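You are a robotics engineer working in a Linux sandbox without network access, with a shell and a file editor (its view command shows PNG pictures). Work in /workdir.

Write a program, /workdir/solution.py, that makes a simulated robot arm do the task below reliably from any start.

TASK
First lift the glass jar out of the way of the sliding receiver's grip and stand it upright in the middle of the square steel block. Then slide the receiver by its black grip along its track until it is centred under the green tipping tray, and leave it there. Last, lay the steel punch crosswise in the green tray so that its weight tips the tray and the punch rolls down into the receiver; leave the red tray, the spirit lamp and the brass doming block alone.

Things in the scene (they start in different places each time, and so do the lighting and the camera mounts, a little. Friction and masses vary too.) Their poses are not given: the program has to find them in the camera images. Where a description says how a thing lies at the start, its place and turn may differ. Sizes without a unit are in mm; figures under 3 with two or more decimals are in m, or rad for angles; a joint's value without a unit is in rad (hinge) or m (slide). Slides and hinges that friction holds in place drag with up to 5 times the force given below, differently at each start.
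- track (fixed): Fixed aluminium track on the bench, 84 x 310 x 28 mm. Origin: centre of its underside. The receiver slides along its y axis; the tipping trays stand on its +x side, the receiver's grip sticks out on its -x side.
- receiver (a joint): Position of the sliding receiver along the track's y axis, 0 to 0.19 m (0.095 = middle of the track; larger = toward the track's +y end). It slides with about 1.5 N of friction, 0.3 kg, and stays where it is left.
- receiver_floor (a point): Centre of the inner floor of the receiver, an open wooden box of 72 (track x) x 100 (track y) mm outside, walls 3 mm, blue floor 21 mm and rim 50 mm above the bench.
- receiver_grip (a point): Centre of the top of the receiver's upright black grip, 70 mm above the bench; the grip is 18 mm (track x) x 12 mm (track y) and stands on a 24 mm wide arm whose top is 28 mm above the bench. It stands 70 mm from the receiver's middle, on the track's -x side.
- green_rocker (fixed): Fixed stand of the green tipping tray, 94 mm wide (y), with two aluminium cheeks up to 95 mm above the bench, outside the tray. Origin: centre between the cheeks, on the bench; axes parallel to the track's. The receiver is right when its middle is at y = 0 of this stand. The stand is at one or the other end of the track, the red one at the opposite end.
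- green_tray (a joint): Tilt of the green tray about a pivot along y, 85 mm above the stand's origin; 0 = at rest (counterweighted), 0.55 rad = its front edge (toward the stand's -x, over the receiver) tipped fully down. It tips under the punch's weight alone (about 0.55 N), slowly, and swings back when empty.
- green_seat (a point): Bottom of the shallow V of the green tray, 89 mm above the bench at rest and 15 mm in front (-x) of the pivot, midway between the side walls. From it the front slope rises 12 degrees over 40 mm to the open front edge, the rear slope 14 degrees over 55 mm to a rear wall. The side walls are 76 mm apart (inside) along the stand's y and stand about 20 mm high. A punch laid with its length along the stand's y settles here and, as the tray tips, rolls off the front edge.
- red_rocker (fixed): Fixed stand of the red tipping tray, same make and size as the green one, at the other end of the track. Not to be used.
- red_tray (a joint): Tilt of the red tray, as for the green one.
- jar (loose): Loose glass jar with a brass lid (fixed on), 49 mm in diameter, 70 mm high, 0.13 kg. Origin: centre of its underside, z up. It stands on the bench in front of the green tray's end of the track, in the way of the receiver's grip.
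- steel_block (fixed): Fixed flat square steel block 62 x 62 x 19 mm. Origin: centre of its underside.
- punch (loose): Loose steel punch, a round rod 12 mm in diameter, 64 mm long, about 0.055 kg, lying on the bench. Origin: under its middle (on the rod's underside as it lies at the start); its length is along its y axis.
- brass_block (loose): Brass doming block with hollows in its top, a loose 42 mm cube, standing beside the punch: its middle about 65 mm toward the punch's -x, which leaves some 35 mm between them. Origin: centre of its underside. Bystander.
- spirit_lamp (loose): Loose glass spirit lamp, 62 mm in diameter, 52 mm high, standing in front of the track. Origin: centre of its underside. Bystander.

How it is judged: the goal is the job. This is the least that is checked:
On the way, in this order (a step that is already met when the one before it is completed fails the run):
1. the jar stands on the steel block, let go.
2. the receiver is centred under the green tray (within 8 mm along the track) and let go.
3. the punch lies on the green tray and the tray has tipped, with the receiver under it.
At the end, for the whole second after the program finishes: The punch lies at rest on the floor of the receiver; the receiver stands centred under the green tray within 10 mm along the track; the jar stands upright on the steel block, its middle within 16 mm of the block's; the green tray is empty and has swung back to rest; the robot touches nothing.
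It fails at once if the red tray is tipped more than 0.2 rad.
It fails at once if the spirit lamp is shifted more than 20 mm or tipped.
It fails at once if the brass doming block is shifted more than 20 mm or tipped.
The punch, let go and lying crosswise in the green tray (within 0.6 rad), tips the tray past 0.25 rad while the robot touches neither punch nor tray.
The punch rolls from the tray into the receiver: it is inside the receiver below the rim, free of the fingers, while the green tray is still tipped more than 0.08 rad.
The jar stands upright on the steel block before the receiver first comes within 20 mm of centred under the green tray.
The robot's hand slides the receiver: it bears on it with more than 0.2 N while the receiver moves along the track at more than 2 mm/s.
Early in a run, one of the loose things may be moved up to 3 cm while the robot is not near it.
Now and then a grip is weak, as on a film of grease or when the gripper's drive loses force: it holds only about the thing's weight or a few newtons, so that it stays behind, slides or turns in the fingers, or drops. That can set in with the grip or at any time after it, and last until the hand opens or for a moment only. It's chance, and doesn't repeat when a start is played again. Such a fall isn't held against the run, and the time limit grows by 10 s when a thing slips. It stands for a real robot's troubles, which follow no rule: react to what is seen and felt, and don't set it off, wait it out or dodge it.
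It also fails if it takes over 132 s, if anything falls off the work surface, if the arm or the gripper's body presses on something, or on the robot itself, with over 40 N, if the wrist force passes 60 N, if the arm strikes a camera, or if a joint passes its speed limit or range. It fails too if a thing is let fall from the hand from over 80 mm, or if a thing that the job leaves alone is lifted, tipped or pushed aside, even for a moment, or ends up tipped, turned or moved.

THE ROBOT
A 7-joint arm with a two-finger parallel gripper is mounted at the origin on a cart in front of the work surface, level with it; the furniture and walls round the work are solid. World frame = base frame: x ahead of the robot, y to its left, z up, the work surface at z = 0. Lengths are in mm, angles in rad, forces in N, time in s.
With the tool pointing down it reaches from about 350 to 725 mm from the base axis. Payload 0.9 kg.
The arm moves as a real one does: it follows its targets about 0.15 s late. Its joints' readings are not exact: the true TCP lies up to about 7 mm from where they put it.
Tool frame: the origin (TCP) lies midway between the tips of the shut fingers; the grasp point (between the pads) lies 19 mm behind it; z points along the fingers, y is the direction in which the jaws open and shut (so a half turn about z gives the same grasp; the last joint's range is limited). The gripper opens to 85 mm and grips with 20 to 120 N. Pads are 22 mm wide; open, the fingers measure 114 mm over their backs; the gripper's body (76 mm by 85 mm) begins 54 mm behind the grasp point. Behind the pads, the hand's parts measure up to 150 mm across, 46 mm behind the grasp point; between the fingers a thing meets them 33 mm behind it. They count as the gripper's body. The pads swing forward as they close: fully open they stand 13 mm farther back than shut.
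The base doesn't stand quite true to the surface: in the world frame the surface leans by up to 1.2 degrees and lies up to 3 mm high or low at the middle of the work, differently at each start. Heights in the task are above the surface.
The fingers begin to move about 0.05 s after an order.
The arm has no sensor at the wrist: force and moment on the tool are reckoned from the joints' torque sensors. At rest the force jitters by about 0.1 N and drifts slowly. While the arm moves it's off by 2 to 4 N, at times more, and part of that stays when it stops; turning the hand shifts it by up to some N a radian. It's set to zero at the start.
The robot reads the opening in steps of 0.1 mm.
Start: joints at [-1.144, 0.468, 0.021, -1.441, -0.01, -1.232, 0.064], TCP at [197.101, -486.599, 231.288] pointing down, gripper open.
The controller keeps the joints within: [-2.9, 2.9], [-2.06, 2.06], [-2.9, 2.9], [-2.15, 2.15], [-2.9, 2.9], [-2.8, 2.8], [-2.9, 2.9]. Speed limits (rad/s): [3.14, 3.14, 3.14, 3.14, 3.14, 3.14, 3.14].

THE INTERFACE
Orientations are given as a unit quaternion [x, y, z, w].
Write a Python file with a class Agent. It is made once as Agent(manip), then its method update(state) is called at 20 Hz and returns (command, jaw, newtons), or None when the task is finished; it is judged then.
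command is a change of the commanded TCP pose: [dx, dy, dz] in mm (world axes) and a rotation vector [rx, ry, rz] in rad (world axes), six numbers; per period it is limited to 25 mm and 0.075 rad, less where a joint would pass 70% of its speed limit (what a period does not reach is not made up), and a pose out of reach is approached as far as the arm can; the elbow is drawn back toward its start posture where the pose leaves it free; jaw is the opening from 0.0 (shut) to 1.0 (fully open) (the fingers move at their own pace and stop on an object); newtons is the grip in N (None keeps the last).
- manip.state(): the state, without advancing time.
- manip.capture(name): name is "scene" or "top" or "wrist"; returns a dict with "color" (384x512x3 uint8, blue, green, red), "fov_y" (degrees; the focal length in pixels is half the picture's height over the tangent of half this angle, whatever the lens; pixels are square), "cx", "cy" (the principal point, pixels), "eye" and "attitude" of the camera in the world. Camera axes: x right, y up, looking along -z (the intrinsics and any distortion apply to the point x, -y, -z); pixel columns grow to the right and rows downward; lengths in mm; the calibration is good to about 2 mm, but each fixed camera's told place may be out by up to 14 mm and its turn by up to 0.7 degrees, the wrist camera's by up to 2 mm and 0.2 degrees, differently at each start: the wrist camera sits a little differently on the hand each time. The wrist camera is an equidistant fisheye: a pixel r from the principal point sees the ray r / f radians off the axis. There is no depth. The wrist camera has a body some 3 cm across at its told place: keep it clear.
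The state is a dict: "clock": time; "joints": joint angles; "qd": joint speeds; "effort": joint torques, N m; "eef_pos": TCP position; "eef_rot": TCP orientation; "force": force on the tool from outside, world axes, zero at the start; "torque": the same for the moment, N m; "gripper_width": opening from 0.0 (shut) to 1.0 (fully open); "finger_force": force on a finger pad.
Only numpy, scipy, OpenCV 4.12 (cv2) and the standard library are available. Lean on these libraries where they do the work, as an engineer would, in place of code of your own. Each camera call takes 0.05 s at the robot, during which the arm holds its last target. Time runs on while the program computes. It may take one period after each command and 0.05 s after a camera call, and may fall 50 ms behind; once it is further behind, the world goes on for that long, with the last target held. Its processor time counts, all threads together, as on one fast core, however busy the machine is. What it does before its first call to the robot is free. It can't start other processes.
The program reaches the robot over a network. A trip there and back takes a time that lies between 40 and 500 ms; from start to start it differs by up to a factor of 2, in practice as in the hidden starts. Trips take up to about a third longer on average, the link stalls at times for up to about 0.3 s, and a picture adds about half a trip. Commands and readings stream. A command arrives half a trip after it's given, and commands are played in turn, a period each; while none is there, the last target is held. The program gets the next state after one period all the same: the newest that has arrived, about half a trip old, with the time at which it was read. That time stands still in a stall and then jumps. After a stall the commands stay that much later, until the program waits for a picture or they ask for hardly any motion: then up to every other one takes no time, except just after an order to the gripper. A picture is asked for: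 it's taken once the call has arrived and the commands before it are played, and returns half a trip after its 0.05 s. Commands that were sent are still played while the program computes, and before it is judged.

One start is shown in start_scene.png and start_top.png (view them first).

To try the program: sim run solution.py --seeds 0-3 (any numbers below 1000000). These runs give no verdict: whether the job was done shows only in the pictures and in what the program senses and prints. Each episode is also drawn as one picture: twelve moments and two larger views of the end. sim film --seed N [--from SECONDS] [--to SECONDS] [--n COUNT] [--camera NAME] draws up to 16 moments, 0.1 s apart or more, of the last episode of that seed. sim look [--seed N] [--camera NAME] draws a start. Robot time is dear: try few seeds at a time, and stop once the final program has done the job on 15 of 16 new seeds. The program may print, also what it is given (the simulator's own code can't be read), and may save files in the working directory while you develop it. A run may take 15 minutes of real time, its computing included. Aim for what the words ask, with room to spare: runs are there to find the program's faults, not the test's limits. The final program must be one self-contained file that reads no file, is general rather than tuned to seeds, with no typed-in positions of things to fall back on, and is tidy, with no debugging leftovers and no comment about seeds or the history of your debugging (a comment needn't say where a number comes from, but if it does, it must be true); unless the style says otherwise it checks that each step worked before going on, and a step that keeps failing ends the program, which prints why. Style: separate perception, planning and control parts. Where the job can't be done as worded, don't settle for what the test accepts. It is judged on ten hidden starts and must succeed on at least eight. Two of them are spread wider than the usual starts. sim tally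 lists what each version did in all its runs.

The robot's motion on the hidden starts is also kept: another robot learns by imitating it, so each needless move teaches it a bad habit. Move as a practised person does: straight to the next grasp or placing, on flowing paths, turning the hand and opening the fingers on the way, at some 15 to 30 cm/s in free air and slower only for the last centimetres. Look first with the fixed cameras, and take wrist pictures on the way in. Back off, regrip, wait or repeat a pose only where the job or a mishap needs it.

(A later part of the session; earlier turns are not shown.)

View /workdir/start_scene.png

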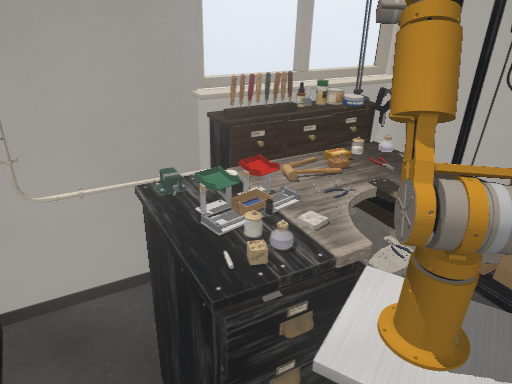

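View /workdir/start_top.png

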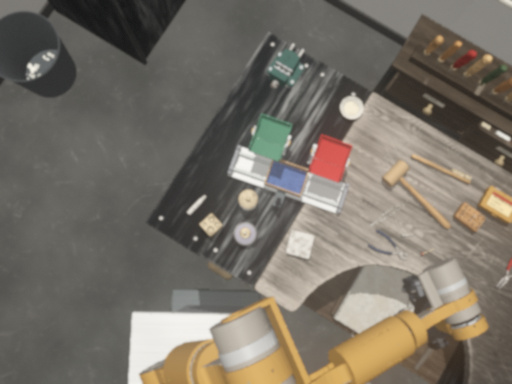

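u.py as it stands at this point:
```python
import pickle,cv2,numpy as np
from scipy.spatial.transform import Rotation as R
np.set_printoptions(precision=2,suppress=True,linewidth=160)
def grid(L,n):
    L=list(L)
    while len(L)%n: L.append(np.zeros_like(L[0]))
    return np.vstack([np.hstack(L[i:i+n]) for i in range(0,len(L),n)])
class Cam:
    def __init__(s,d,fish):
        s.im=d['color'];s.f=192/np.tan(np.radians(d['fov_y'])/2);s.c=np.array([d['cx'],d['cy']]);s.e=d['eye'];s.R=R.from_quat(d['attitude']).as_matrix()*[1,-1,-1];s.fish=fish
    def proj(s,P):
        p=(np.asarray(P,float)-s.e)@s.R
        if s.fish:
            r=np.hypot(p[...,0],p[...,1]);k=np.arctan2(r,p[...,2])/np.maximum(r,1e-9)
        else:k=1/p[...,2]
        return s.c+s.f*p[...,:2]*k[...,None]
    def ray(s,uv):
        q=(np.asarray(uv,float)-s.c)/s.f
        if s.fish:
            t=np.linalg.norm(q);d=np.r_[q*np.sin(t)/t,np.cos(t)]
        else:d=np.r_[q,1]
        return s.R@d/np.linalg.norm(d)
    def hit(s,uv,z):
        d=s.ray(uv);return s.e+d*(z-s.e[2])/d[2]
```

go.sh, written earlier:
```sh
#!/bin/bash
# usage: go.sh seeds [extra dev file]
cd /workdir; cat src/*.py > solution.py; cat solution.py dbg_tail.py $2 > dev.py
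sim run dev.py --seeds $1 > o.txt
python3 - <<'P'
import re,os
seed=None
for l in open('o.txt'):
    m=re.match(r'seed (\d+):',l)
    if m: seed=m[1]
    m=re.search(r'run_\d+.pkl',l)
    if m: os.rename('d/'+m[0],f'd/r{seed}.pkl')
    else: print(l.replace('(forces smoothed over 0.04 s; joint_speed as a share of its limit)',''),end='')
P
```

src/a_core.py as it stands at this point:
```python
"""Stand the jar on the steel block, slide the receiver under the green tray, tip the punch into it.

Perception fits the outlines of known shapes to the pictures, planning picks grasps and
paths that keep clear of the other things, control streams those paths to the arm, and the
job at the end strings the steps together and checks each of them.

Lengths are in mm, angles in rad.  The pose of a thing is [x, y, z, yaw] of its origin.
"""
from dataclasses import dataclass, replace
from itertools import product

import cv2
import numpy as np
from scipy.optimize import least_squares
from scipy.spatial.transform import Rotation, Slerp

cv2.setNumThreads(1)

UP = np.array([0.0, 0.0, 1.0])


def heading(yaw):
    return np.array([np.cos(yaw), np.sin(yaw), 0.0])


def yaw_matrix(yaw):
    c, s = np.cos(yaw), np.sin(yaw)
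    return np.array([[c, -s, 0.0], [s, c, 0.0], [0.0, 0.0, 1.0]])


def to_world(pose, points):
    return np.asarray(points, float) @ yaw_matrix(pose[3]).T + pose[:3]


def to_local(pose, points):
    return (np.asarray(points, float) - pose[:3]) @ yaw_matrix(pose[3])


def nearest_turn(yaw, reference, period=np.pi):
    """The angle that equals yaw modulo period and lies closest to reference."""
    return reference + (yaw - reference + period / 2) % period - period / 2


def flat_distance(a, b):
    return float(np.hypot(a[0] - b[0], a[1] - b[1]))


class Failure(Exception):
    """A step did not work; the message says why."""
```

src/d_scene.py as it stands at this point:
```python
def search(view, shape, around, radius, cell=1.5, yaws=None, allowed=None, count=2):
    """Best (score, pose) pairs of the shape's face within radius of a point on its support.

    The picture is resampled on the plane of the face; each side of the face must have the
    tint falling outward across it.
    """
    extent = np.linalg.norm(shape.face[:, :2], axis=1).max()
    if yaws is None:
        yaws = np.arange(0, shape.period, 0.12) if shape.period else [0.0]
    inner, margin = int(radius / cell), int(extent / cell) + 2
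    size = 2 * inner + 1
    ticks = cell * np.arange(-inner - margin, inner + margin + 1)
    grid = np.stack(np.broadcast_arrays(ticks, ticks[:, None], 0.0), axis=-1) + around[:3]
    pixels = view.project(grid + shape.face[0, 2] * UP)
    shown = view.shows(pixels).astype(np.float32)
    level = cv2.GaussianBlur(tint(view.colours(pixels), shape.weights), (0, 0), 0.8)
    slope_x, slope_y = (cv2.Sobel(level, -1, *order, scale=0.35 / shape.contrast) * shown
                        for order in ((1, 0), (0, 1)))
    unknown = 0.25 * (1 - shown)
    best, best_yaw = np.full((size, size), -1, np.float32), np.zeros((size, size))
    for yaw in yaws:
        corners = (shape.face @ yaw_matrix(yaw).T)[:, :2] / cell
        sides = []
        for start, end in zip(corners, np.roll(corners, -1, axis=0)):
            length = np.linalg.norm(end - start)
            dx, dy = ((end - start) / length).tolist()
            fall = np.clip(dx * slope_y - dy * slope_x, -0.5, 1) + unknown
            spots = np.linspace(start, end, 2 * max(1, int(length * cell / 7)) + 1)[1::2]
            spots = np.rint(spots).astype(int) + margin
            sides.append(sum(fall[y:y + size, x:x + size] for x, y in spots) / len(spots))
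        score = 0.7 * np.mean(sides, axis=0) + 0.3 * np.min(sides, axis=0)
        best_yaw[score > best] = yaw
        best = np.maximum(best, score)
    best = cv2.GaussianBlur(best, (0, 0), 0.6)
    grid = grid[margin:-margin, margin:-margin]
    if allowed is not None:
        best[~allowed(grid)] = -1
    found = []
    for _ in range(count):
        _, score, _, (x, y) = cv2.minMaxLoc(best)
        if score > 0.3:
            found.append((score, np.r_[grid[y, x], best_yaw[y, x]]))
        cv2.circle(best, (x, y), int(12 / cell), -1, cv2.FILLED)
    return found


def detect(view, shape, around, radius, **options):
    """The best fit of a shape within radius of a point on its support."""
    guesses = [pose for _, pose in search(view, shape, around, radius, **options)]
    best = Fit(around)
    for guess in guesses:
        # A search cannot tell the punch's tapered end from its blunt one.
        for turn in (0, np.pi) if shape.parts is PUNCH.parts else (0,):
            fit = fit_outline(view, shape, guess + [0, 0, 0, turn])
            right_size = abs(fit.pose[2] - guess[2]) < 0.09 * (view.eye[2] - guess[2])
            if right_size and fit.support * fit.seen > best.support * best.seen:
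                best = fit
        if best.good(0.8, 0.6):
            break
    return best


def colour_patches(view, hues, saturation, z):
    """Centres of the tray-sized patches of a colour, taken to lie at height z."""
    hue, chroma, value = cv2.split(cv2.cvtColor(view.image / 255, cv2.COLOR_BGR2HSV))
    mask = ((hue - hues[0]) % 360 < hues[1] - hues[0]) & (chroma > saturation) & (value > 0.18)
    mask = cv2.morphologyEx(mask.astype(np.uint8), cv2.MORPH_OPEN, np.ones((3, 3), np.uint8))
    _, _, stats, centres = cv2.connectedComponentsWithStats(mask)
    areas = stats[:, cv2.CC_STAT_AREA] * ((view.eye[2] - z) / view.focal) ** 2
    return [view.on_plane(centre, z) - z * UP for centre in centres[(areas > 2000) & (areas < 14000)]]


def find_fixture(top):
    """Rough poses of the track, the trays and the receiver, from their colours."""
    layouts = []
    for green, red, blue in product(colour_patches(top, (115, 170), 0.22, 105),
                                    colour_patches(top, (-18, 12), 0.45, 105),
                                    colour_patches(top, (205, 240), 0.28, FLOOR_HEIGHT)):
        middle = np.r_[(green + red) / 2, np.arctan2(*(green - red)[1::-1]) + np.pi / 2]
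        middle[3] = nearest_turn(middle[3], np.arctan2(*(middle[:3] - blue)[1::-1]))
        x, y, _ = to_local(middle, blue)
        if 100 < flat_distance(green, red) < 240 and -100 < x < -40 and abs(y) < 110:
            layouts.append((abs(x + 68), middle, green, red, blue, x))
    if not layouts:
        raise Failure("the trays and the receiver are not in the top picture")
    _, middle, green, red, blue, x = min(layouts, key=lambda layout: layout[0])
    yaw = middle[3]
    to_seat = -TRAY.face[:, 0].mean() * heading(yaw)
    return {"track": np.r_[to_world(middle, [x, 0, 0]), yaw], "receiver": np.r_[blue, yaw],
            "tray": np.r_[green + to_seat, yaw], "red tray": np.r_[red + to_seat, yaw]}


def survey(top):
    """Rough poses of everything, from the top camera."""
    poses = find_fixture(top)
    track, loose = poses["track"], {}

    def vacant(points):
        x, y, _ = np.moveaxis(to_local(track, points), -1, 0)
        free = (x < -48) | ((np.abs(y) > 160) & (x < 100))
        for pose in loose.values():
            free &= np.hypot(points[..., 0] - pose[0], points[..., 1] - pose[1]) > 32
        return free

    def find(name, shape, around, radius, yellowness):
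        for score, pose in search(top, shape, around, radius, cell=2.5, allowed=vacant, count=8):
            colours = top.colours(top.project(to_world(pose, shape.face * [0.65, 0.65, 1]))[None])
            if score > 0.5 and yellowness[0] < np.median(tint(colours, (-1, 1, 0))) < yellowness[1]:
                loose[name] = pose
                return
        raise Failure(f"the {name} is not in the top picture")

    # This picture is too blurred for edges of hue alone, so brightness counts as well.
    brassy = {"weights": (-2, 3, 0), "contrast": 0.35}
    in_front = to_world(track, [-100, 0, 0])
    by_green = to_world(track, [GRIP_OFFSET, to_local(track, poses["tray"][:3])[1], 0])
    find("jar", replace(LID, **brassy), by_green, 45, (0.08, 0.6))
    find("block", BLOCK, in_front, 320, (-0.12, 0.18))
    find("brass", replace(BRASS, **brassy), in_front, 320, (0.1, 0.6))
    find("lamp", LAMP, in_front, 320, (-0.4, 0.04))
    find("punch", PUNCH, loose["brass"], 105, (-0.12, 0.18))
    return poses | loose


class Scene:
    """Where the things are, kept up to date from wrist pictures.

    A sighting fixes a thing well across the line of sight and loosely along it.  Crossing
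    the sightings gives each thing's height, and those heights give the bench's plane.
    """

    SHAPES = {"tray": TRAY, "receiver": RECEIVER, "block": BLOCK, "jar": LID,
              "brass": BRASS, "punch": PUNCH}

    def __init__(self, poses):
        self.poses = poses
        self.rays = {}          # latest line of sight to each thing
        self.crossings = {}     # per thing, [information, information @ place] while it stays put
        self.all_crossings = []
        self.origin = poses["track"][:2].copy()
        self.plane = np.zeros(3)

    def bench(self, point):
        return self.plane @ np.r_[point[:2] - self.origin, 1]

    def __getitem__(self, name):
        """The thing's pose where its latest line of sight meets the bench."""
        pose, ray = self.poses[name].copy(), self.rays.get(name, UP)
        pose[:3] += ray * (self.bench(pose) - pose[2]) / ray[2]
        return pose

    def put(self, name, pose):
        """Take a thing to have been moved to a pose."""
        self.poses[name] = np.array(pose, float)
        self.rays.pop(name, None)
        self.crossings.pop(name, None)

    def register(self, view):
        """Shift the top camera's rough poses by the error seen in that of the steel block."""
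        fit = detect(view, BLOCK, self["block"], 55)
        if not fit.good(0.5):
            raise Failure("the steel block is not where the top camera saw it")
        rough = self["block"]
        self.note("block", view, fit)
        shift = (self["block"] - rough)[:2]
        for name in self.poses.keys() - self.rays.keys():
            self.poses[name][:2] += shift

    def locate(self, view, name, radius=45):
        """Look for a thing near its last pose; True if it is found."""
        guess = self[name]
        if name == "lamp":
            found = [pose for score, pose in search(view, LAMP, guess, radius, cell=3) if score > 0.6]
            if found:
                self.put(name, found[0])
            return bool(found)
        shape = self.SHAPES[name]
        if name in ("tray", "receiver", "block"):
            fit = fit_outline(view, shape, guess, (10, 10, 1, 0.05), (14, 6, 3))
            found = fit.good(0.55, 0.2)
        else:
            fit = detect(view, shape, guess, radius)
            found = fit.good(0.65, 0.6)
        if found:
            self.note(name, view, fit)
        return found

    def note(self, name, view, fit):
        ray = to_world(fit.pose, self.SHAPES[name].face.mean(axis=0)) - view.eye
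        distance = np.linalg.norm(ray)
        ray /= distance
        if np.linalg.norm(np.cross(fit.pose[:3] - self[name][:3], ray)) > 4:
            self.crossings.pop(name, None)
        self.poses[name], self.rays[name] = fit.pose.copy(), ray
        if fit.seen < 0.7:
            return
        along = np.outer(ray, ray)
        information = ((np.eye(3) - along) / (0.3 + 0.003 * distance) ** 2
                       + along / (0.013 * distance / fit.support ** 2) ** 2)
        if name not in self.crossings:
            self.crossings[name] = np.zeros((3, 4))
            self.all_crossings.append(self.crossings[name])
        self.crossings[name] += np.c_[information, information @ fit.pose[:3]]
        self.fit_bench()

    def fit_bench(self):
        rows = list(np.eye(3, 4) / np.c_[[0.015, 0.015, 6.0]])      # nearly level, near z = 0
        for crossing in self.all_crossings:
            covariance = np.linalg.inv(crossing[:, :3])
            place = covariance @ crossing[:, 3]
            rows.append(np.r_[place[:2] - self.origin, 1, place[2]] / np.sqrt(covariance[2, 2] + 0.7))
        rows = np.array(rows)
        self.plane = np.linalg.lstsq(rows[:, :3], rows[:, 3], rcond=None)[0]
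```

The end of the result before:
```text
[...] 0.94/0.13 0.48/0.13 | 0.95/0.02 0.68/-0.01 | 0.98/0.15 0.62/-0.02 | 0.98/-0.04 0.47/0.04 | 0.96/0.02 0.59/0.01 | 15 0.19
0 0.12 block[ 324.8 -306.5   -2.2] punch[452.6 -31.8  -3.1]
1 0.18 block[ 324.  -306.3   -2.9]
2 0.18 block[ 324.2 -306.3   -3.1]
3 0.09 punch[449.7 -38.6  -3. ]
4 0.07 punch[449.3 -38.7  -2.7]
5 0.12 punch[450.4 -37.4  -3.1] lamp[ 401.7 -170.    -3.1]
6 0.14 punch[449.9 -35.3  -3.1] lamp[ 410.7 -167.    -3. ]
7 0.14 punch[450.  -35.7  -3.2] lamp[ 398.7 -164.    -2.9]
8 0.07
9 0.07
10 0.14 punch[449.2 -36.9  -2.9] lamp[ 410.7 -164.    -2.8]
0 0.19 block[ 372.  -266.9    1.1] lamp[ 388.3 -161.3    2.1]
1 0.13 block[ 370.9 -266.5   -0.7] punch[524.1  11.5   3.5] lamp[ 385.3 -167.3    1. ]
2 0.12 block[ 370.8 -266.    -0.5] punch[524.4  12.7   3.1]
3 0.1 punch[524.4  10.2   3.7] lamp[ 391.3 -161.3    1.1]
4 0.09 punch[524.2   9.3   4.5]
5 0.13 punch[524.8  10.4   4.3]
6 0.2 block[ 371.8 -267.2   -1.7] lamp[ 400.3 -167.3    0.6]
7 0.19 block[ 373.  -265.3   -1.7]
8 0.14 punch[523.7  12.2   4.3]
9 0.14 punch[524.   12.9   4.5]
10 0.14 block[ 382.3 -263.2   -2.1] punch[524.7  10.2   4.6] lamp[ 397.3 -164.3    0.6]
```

```bash
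cd /workdir; sed -i 's/^from dataclasses/from collections import deque\nfrom dataclasses/' src/a_core.py
sed -i 's/found = fit.good(0.55, 0.2)/found = fit.good(0.55, 0.2 if name == "tray" else 0.6)/; s/in_front, 320, (0.1, 0.6)/in_front, 320, (0.08, 0.6)/; s/(-0.12, 0.18)/(-0.12, 0.12)/' src/d_scene.py; ./go.sh 1-2 verb.py
```

```text
seed 1: ran (28.42 s, 0.34 s of it while the program computed)
  peaks : {'wrist_N': 17.29, 'joint_speed': 0.3}
  printed:
    pic 0 top 0.3083
    pic 1 wrist 2.5083
        block [ 337.03 -308.26   -1.24    0.3 ] fitz -1.6 seen 1.00 sup 0.98 moved 14.9
        jar [500.94 -97.18  -2.03   0.12] fitz -3.1 seen 1.00 sup 0.87 moved 0.8
        brass [402.43  21.3   -0.31   0.9 ] fitz 1.2 seen 1.00 sup 1.00 moved 2.1
    pic 2 wrist 4.2833
        receiver [ 543.5  -204.66   -2.92   -0.45] fitz -6.8 seen 1.00 sup 0.82 moved 2.3
        tray [ 631.94 -161.08   -3.23   -0.44] fitz -4.9 seen 0.36 sup 0.89 moved 1.8
        jar [502.49 -96.91  -2.84   0.02] fitz -3.2 seen 1.00 sup 0.93 moved 1.6
        block [ 336.86 -308.93   -1.43    0.3 ] fitz 0.2 seen 0.80 sup 0.98 moved 0.5
    pic 3 wrist 8.3667
    jar in hand [-0.43  1.63 -5.27] Fit(pose=array([ 337.01, -306.39,   50.11,   -0.03]), seen=np.float64(0.3466666666666667), support=np.float64(0.8846153846153846)) 46.471311475409834
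    pic 4 wrist 10.4833
    jar on block [-0.64  0.5  -1.28] Fit(pose=array([ 336.22, -308.43,   16.29,    0.01]), seen=np.float64(1.0), support=np.float64(0.88))
    offset 77.62161378127001 33.99502341920375 [1.2  2.92 2.15]
    pic 5 wrist 14.0167
        receiver [ 573.87 -139.77   -5.71   -0.45] fitz -13.2 seen 1.00 sup 0.76 moved 5.9
        tray [ 633.91 -162.45   -7.     -0.45] fitz -6.2 seen 0.36 sup 0.71 moved 0.5
    offset 5.678992992539403 11.446135831381731 [-0.21 -2.99  8.29]
    pic 6 wrist 14.7667
        receiver [ 578.58 -129.88   -7.24   -0.45] fitz -13.4 seen 1.00 sup 0.76 moved 5.3
        tray [ 633.69 -162.43   -8.85   -0.47] fitz -8.5 seen 0.37 sup 0.69 moved 1.8
    offset -4.6390638626120255 11.446135831381731 [ 0.56 -2.69  4.25]
    pic 7 wrist 15.5333
        receiver [ 577.43 -132.37   -8.16   -0.45] fitz -13.4 seen 1.00 sup 0.75 moved 1.9
        tray [ 634.25 -163.02  -10.04   -0.48] fitz -8.7 seen 0.37 sup 0.67 moved 0.2
    pic 8 wrist 17.9667
        punch [452.61 -25.4   -3.68   2.48] fitz -3.3 seen 1.00 sup 1.00 moved 2.9
        brass [399.33  16.2   -1.87   0.91] fitz -2.0 seen 1.00 sup 0.98 moved 7.5
    [456.54 -28.49  -3.23] 26 1.0 6.552416568501062
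    pic 9 wrist 21.6667
        tray [ 631.26 -163.43   -9.96   -0.45] fitz -8.5 seen 0.69 sup 0.87 moved 3.0
    width 9.958138173302107
    pic 10 wrist 24.15
    in receiver [-25.47  -5.19   1.96] Fit(pose=array([ 552.22, -126.04,   14.84,    2.71]), seen=np.float64(1.0), support=np.float64(0.8860759493670886))
    pic 11 wrist 24.6167
    in receiver [-25.45  -5.14   1.68] Fit(pose=array([ 552.25, -126.  ,   14.55,    2.71]), seen=np.float64(1.0), support=np.float64(0.8860759493670886))
    pic 12 wrist 25.15
    in receiver [-25.48  -5.21   1.67] Fit(pose=array([ 552.2 , -126.05,   14.54,    2.71]), seen=np.float64(1.0), support=np.float64(0.8860759493670886))
    pic 13 wrist 25.7
    in receiver [-25.5   -5.34   1.25] Fit(pose=array([ 552.13, -126.17,   14.12,    2.71]), seen=np.float64(1.0), support=np.float64(0.8987341772151899))
    pic 14 wrist 26.1833
    in receiver [-25.49  -5.36   0.95] Fit(pose=array([ 552.12, -126.18,   13.82,    2.71]), seen=np.float64(1.0), support=np.float64(0.8734177215189873))
    pic 15 wrist 26.6917
    in receiver [-25.52  -5.36   0.95] Fit(pose=array([ 552.1 , -126.17,   13.83,    2.71]), seen=np.float64(1.0), support=np.float64(0.8607594936708861))
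    Done: the jar is on the block and the punch lies in the receiver.
seed 2: stopped at 16.52 s: the force at the wrist passed 60 N (16.52 s, 0.24 s of it while the program computed)
  peaks : {'wrist_N': 62.51, 'joint_speed': 0.17}
  printed:
    pic 0 top 0.3417
    pic 1 wrist 2.6083
        block [ 341.42 -284.79   -5.3     1.52] fitz -7.0 seen 1.00 sup 0.98 moved 12.8
        receiver [ 521.28 -198.52   -4.18   -0.31] fitz -14.1 seen 0.63 sup 0.85 moved 8.0
        jar [465.38 -96.15  -3.9   -0.02] fitz -3.6 seen 1.00 sup 0.96 moved 1.0
        brass [390.65  50.28  -0.47   1.06] fitz 2.3 seen 1.00 sup 1.00 moved 3.3
    pic 2 wrist 4.3
        receiver [ 522.63 -198.55   -4.21   -0.31] fitz -7.6 seen 1.00 sup 0.79 moved 1.8
        tray [ 603.67 -147.17   -3.55   -0.32] fitz -2.4 seen 0.37 sup 0.91 moved 6.7
        jar [465.16 -97.28  -2.67  -0.03] fitz -3.2 seen 1.00 sup 0.93 moved 0.4
        punch [459.23  41.59  -2.78   2.83] fitz -8.2 seen 1.00 sup 1.00 moved 4.8
        block [ 341.85 -284.58   -4.67    1.52] fitz -9.0 seen 0.68 sup 0.96 moved 0.3
    pic 3 wrist 8.3417
    jar in hand [-0.62 -0.61 -4.87] Fit(pose=array([ 341.9 , -284.47,   45.49,    0.22]), seen=np.float64(0.3333333333333333), support=np.float64(0.56)) 46.471311475409834
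    pic 4 wrist 10.55
    jar on block [-0.52 -1.38 -3.19] Fit(pose=array([ 341.33, -285.95,   11.14,   -0.06]), seen=np.float64(1.0), support=np.float64(0.8))
    offset 74.01819317830311 33.99502341920375 [ 0.49 -0.25  0.83]
    slide_receiver, attempt 1: the hand ran into something.
seed 1 drawn, picture: /workdir/pics/film_22_1.png
seed 2 drawn, picture: /workdir/pics/film_22_2.png
2 run
```

```bash
cd /workdir; sim film --seed 2 --from 11.5 --to 16.5 --n 12 --camera wrist; cat > show.py <<'E'
from u import *
import sys
P,log=pickle.load(open(f'd/r{sys.argv[1]}.pkl','rb'))
I=[int(a) for a in sys.argv[2:]] or range(len(P))
cv2.imwrite('w.png',grid([cv2.putText(P[i][1]['color'].copy(),str(i),(5,378),0,.7,(0,255,255),2) for i in I],3))
E
python3 show.py 1 1 2 3 4 5 7 8 9 10; ls -t pics | head -2
```

View /workdir/w.png

View /workdir/pics/film_22_2.png

```text
picture: /workdir/pics/part_0_2.png
part_0_2.png
film_22_2.png
```

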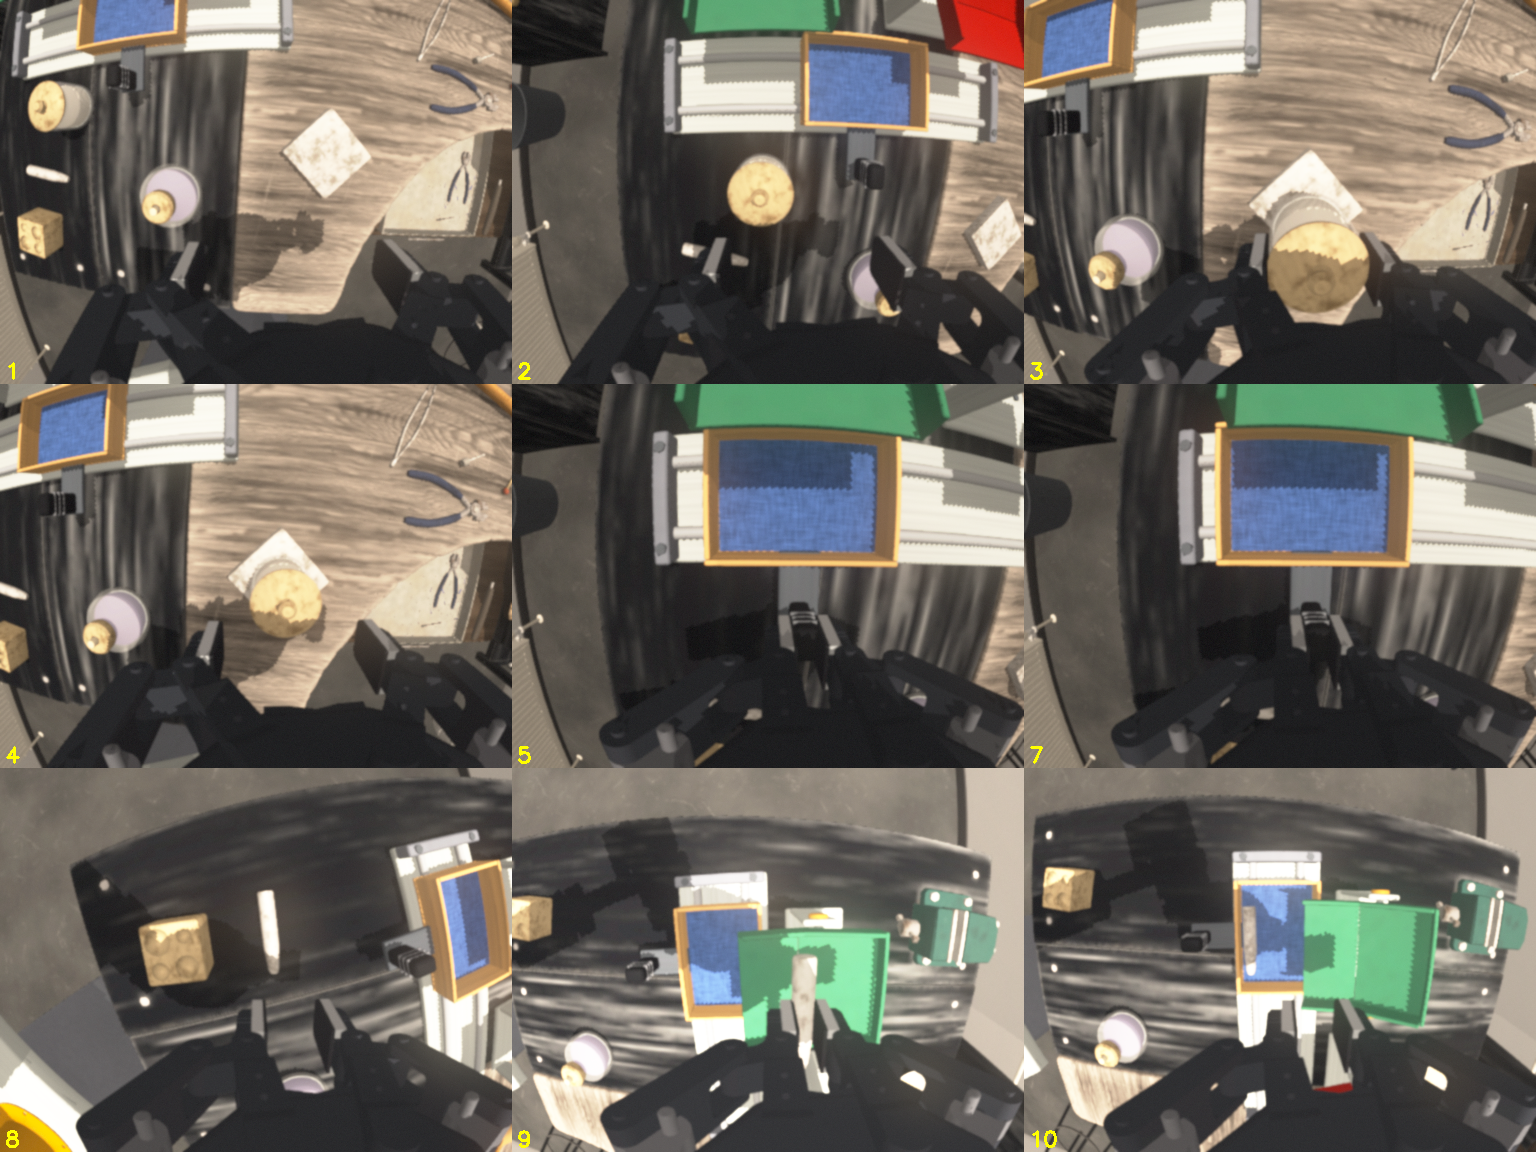

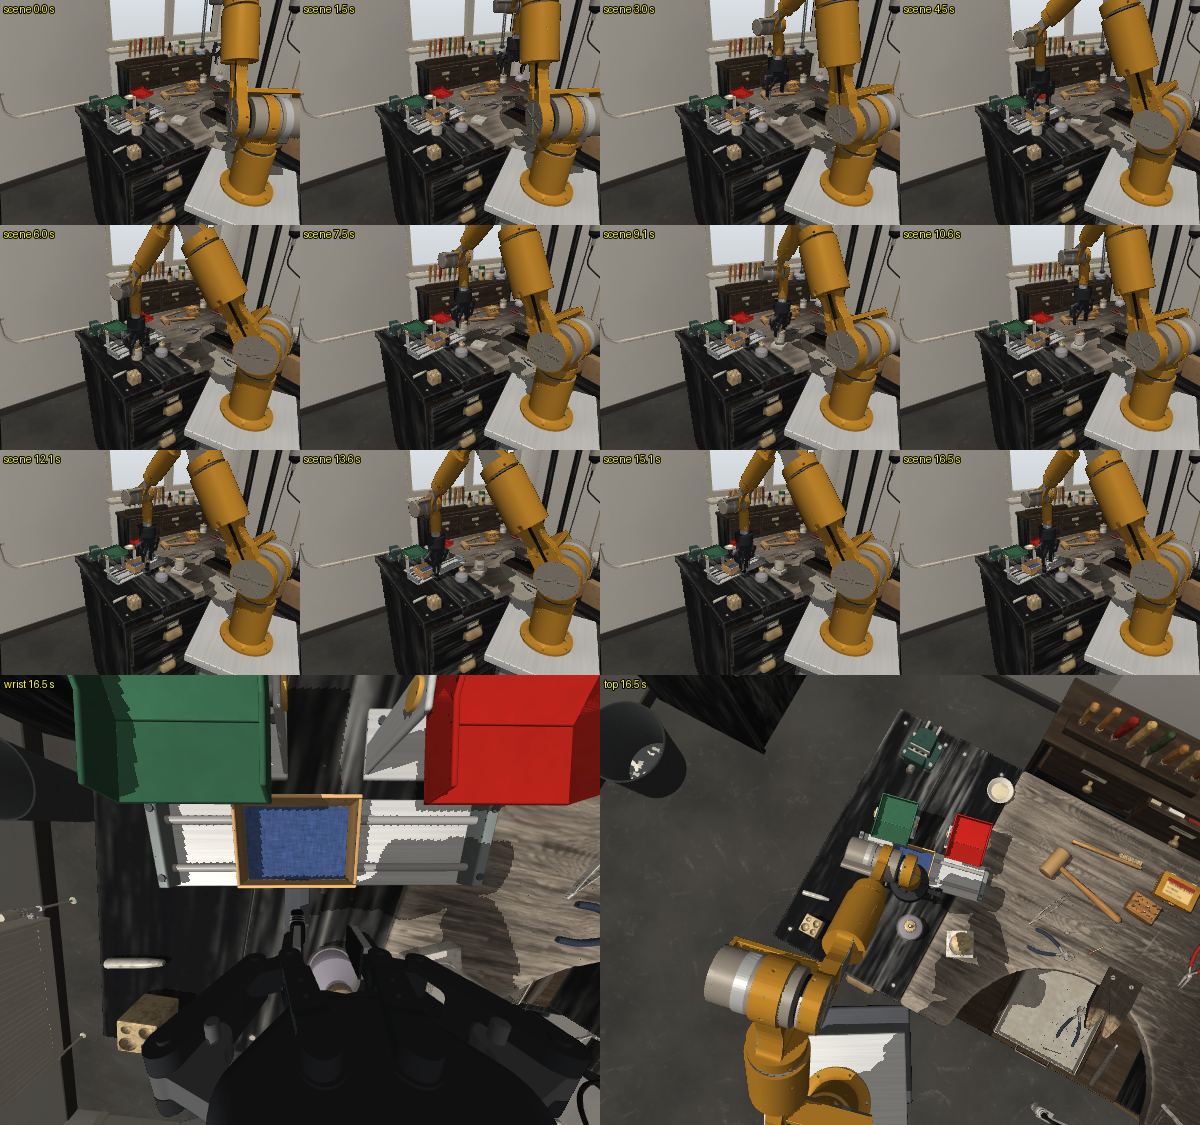

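```bash
cd /workdir; cat > lg.py <<'E'
from u import *
import sys
P,log=pickle.load(open(f'd/r{sys.argv[1]}.pkl','rb'));k=int(sys.argv[4]) if len(sys.argv)>4 else 2
for st,p,o in log[::k]:
    if float(sys.argv[2])<st['clock']<float(sys.argv[3]): print('%.2f'%st['clock'],p,st['eef_pos'],st['force'],'%.0f %.1f %.1f'%(o,st['gripper_width']*85,st['finger_force']))
E
python3 lg.py 1 12.4 14.2; echo; python3 lg.py 1 19 24.2; sim film --seed 1 --from 22.8 --to 24.3 --n 16 --camera wrist
```

```text
12.43 [ 480.32 -174.66   42.64] [ 480.34 -175.82   47.47] [0.78 1.97 2.34] 0 34.0 0.0
12.53 [ 480.97 -173.3    42.64] [ 480.42 -175.54   44.77] [1.18 2.95 2.55] 0 30.4 0.0
12.63 [ 484.31 -166.32   42.62] [ 480.5  -175.41   43.92] [-3.45 -3.18  8.21] 0 14.7 2.8
12.70 [ 489.37 -155.72   42.58] [ 480.59 -175.22   43.96] [-2.34  2.34 11.55] 0 11.4 26.6
12.83 [ 494.54 -144.89   42.55] [ 480.58 -175.23   43.95] [-2.43  2.51 12.23] 0 11.4 26.7
12.94 [ 499.71 -134.06   42.52] [ 480.6  -175.19   43.97] [-2.17 -0.93  9.34] 0 11.4 26.3
13.01 [ 504.8  -123.39   42.49] [ 480.95 -174.45   43.97] [-1.14 -3.75  7.62] 0 11.4 26.1
13.12 [ 508.96 -114.68   42.46] [ 483.93 -168.19   43.87] [-0.92 -4.58  8.08] 0 11.4 26.4
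13.21 [ 511.79 -108.76   42.44] [ 487.58 -160.54   43.78] [-2.24 -3.7   9.53] 0 11.4 26.5
13.33 [ 513.43 -105.33   42.43] [ 493.87 -147.35   43.65] [-0.05 -3.6   7.6 ] 0 11.4 26.4
13.40 [ 513.77 -104.62   42.43] [ 497.3  -140.18   43.57] [-0.38 -4.98  8.02] 0 11.4 26.3
14.07 [ 514.35 -103.41   42.42] [ 513.31 -106.67   43.21] [ 0.44 -2.89  4.21] 0 11.4 26.2
14.17 [ 515.89 -100.22   42.4 ] [ 513.32 -106.64   43.21] [ 0.54 -2.86  4.23] 0 11.4 26.2

19.02 [456.54 -28.49  -3.23] [457.63 -28.02  27.76] [-0.64  5.63  0.55] 26 26.0 0.0
19.12 [456.54 -28.49  -3.23] [458.68 -27.95  14.92] [-0.08  5.88  0.63] 0 26.0 0.0
19.24 [456.54 -28.49  -3.23] [457.9  -28.73   5.34] [-0.1   5.87  1.54] 0 26.0 0.0
19.34 [456.54 -28.49  -3.23] [457.39 -28.91   0.51] [1.13 6.66 0.29] 0 26.0 0.0
19.45 [456.54 -28.49  -2.98] [456.81 -28.87  -1.67] [1.09 5.53 0.33] 0 26.0 0.0
19.55 [456.54 -28.49   1.27] [456.01 -28.87  -2.36] [1.21 5.5  0.23] 0 21.3 0.0
19.62 [456.54 -28.49  13.27] [455.37 -28.87  -2.66] [2.41 4.8  0.07] 0 11.6 3.7
19.73 [456.54 -28.49  32.99] [455.39 -28.91  -2.57] [-0.17  5.9   3.83] 0 10.0 41.6
19.85 [456.92 -28.78  54.28] [455.95 -28.97  -2.58] [-0.04  5.02  2.09] 0 10.0 41.5
19.95 [461.23 -32.04  70.53] [456.38 -28.69  -2.26] [ 0.42  5.24 -0.61] 0 10.0 41.2
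20.06 [470.43 -39.    82.84] [454.67 -28.63   1.85] [-1.36  5.68 -3.19] 0 10.0 41.2
20.12 [484.37 -49.56  91.51] [454.74 -28.7    9.77] [ 0.04  7.12 -2.46] 0 10.0 41.2
20.24 [502.4  -63.21 101.05] [455.72 -28.78  30.67] [-1.14  5.91 -2.68] 0 10.0 41.2
20.35 [521.5  -77.67 111.17] [457.73 -29.02  51.82] [-1.14  7.7  -2.03] 0 10.0 41.2
20.44 [540.6  -92.12 121.28] [462.01 -32.15  67.07] [-0.01  6.53 -1.43] 0 10.0 41.2
20.54 [ 560.09 -106.88  130.05] [470.61 -39.47  79.97] [-0.04  6.53  0.5 ] 0 10.0 41.2
20.65 [ 580.49 -122.32  134.47] [485.64 -49.59  92.66] [-0.85  6.    0.12] 0 10.0 41.2
20.73 [ 600.98 -137.84  134.98] [498.52 -58.61 100.59] [-2.24  6.99 -0.29] 0 10.0 41.2
20.86 [ 618.14 -150.83  134.98] [523.19 -77.17 113.93] [-1.48  7.52 -2.66] 0 10.0 41.2
20.94 [ 629.1  -159.12  134.98] [539.1  -89.13 122.2 ] [-1.37  8.44 -0.46] 0 10.0 41.2
21.05 [ 633.65 -162.57  134.98] [ 560.59 -105.11  131.26] [-1.56  6.06 -0.73] 0 10.0 41.2
21.15 [ 634.23 -163.01  134.98] [ 581.02 -120.34  135.98] [-0.39  6.7  -1.93] 0 10.0 41.2
21.72 [ 634.02 -163.04  133.49] [ 634.   -161.91  136.47] [-1.51  7.39 -0.13] 0 10.0 41.2
21.86 [ 632.9  -163.2   125.57] [ 634.22 -162.64  136.22] [-1.14  7.96  0.32] 0 10.0 41.2
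21.96 [ 631.56 -163.39  111.61] [ 634.25 -163.01  135.98] [-1.58  7.47 -0.1 ] 0 10.0 41.2
22.07 [ 631.26 -163.43   99.66] [ 634.28 -163.15  135.75] [-1.    7.55  0.08] 0 10.0 41.2
22.16 [ 631.26 -163.43   91.63] [ 634.18 -163.12  135.21] [-1.16  7.28  0.13] 0 10.0 41.2
22.27 [ 631.26 -163.43   86.35] [ 635.66 -163.78  132.13] [-0.37  6.55  1.19] 0 10.0 41.2
22.34 [ 631.26 -163.43   84.18] [ 634.48 -164.66  124.93] [-0.72  7.24  1.27] 0 10.0 41.2
22.43 [ 631.26 -163.43   84.04] [ 632.46 -165.16  113.97] [-1.32  6.6  -0.27] 0 10.0 41.2
22.56 [ 631.26 -163.43   84.04] [ 631.02 -165.08   99.16] [-1.21  6.57  1.15] 0 10.0 41.2
22.64 [ 631.26 -163.43   84.04] [ 631.09 -164.61   92.86] [-1.61  7.37  0.8 ] 21 10.0 41.2
22.75 [ 631.26 -163.43   84.3 ] [ 631.19 -164.13   87.56] [-0.09  7.11  0.08] 21 10.0 41.2
22.85 [ 631.26 -163.43   88.55] [ 631.3  -163.91   85.52] [-0.06  6.68  0.65] 21 10.0 41.2
22.96 [ 631.26 -163.43  100.53] [ 631.39 -163.83   85.03] [-0.07  7.33  1.34] 21 10.5 28.4
23.05 [ 630.48 -163.34  117.46] [ 631.26 -163.78   84.87] [-0.35  7.59  1.85] 21 20.7 0.0
23.15 [ 623.94 -162.5   130.79] [ 631.   -163.67   84.71] [-0.62  7.53  2.98] 21 20.9 0.6
23.24 [ 610.68 -160.81  138.69] [ 630.82 -163.58   84.73] [-0.07  7.23  2.44] 21 20.9 0.5
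23.37 [ 595.08 -158.82  142.43] [ 629.32 -163.09   89.1 ] [-0.79  6.3  -1.24] 21 20.9 0.0
23.47 [ 586.09 -157.67  144.51] [ 629.79 -163.52  103.01] [-0.37  7.4  -0.91] 21 20.9 0.0
23.54 [ 583.87 -157.39  145.03] [ 629.29 -163.43  115.46] [ 0.03  7.81 -1.05] 21 20.9 0.0
23.66 [ 583.79 -157.38  145.04] [ 623.68 -162.99  131.9 ] [ 0.99  6.29 -0.74] 21 20.9 0.0
picture: /workdir/pics/part_1_1.png
```

View /workdir/pics/part_1_1.png

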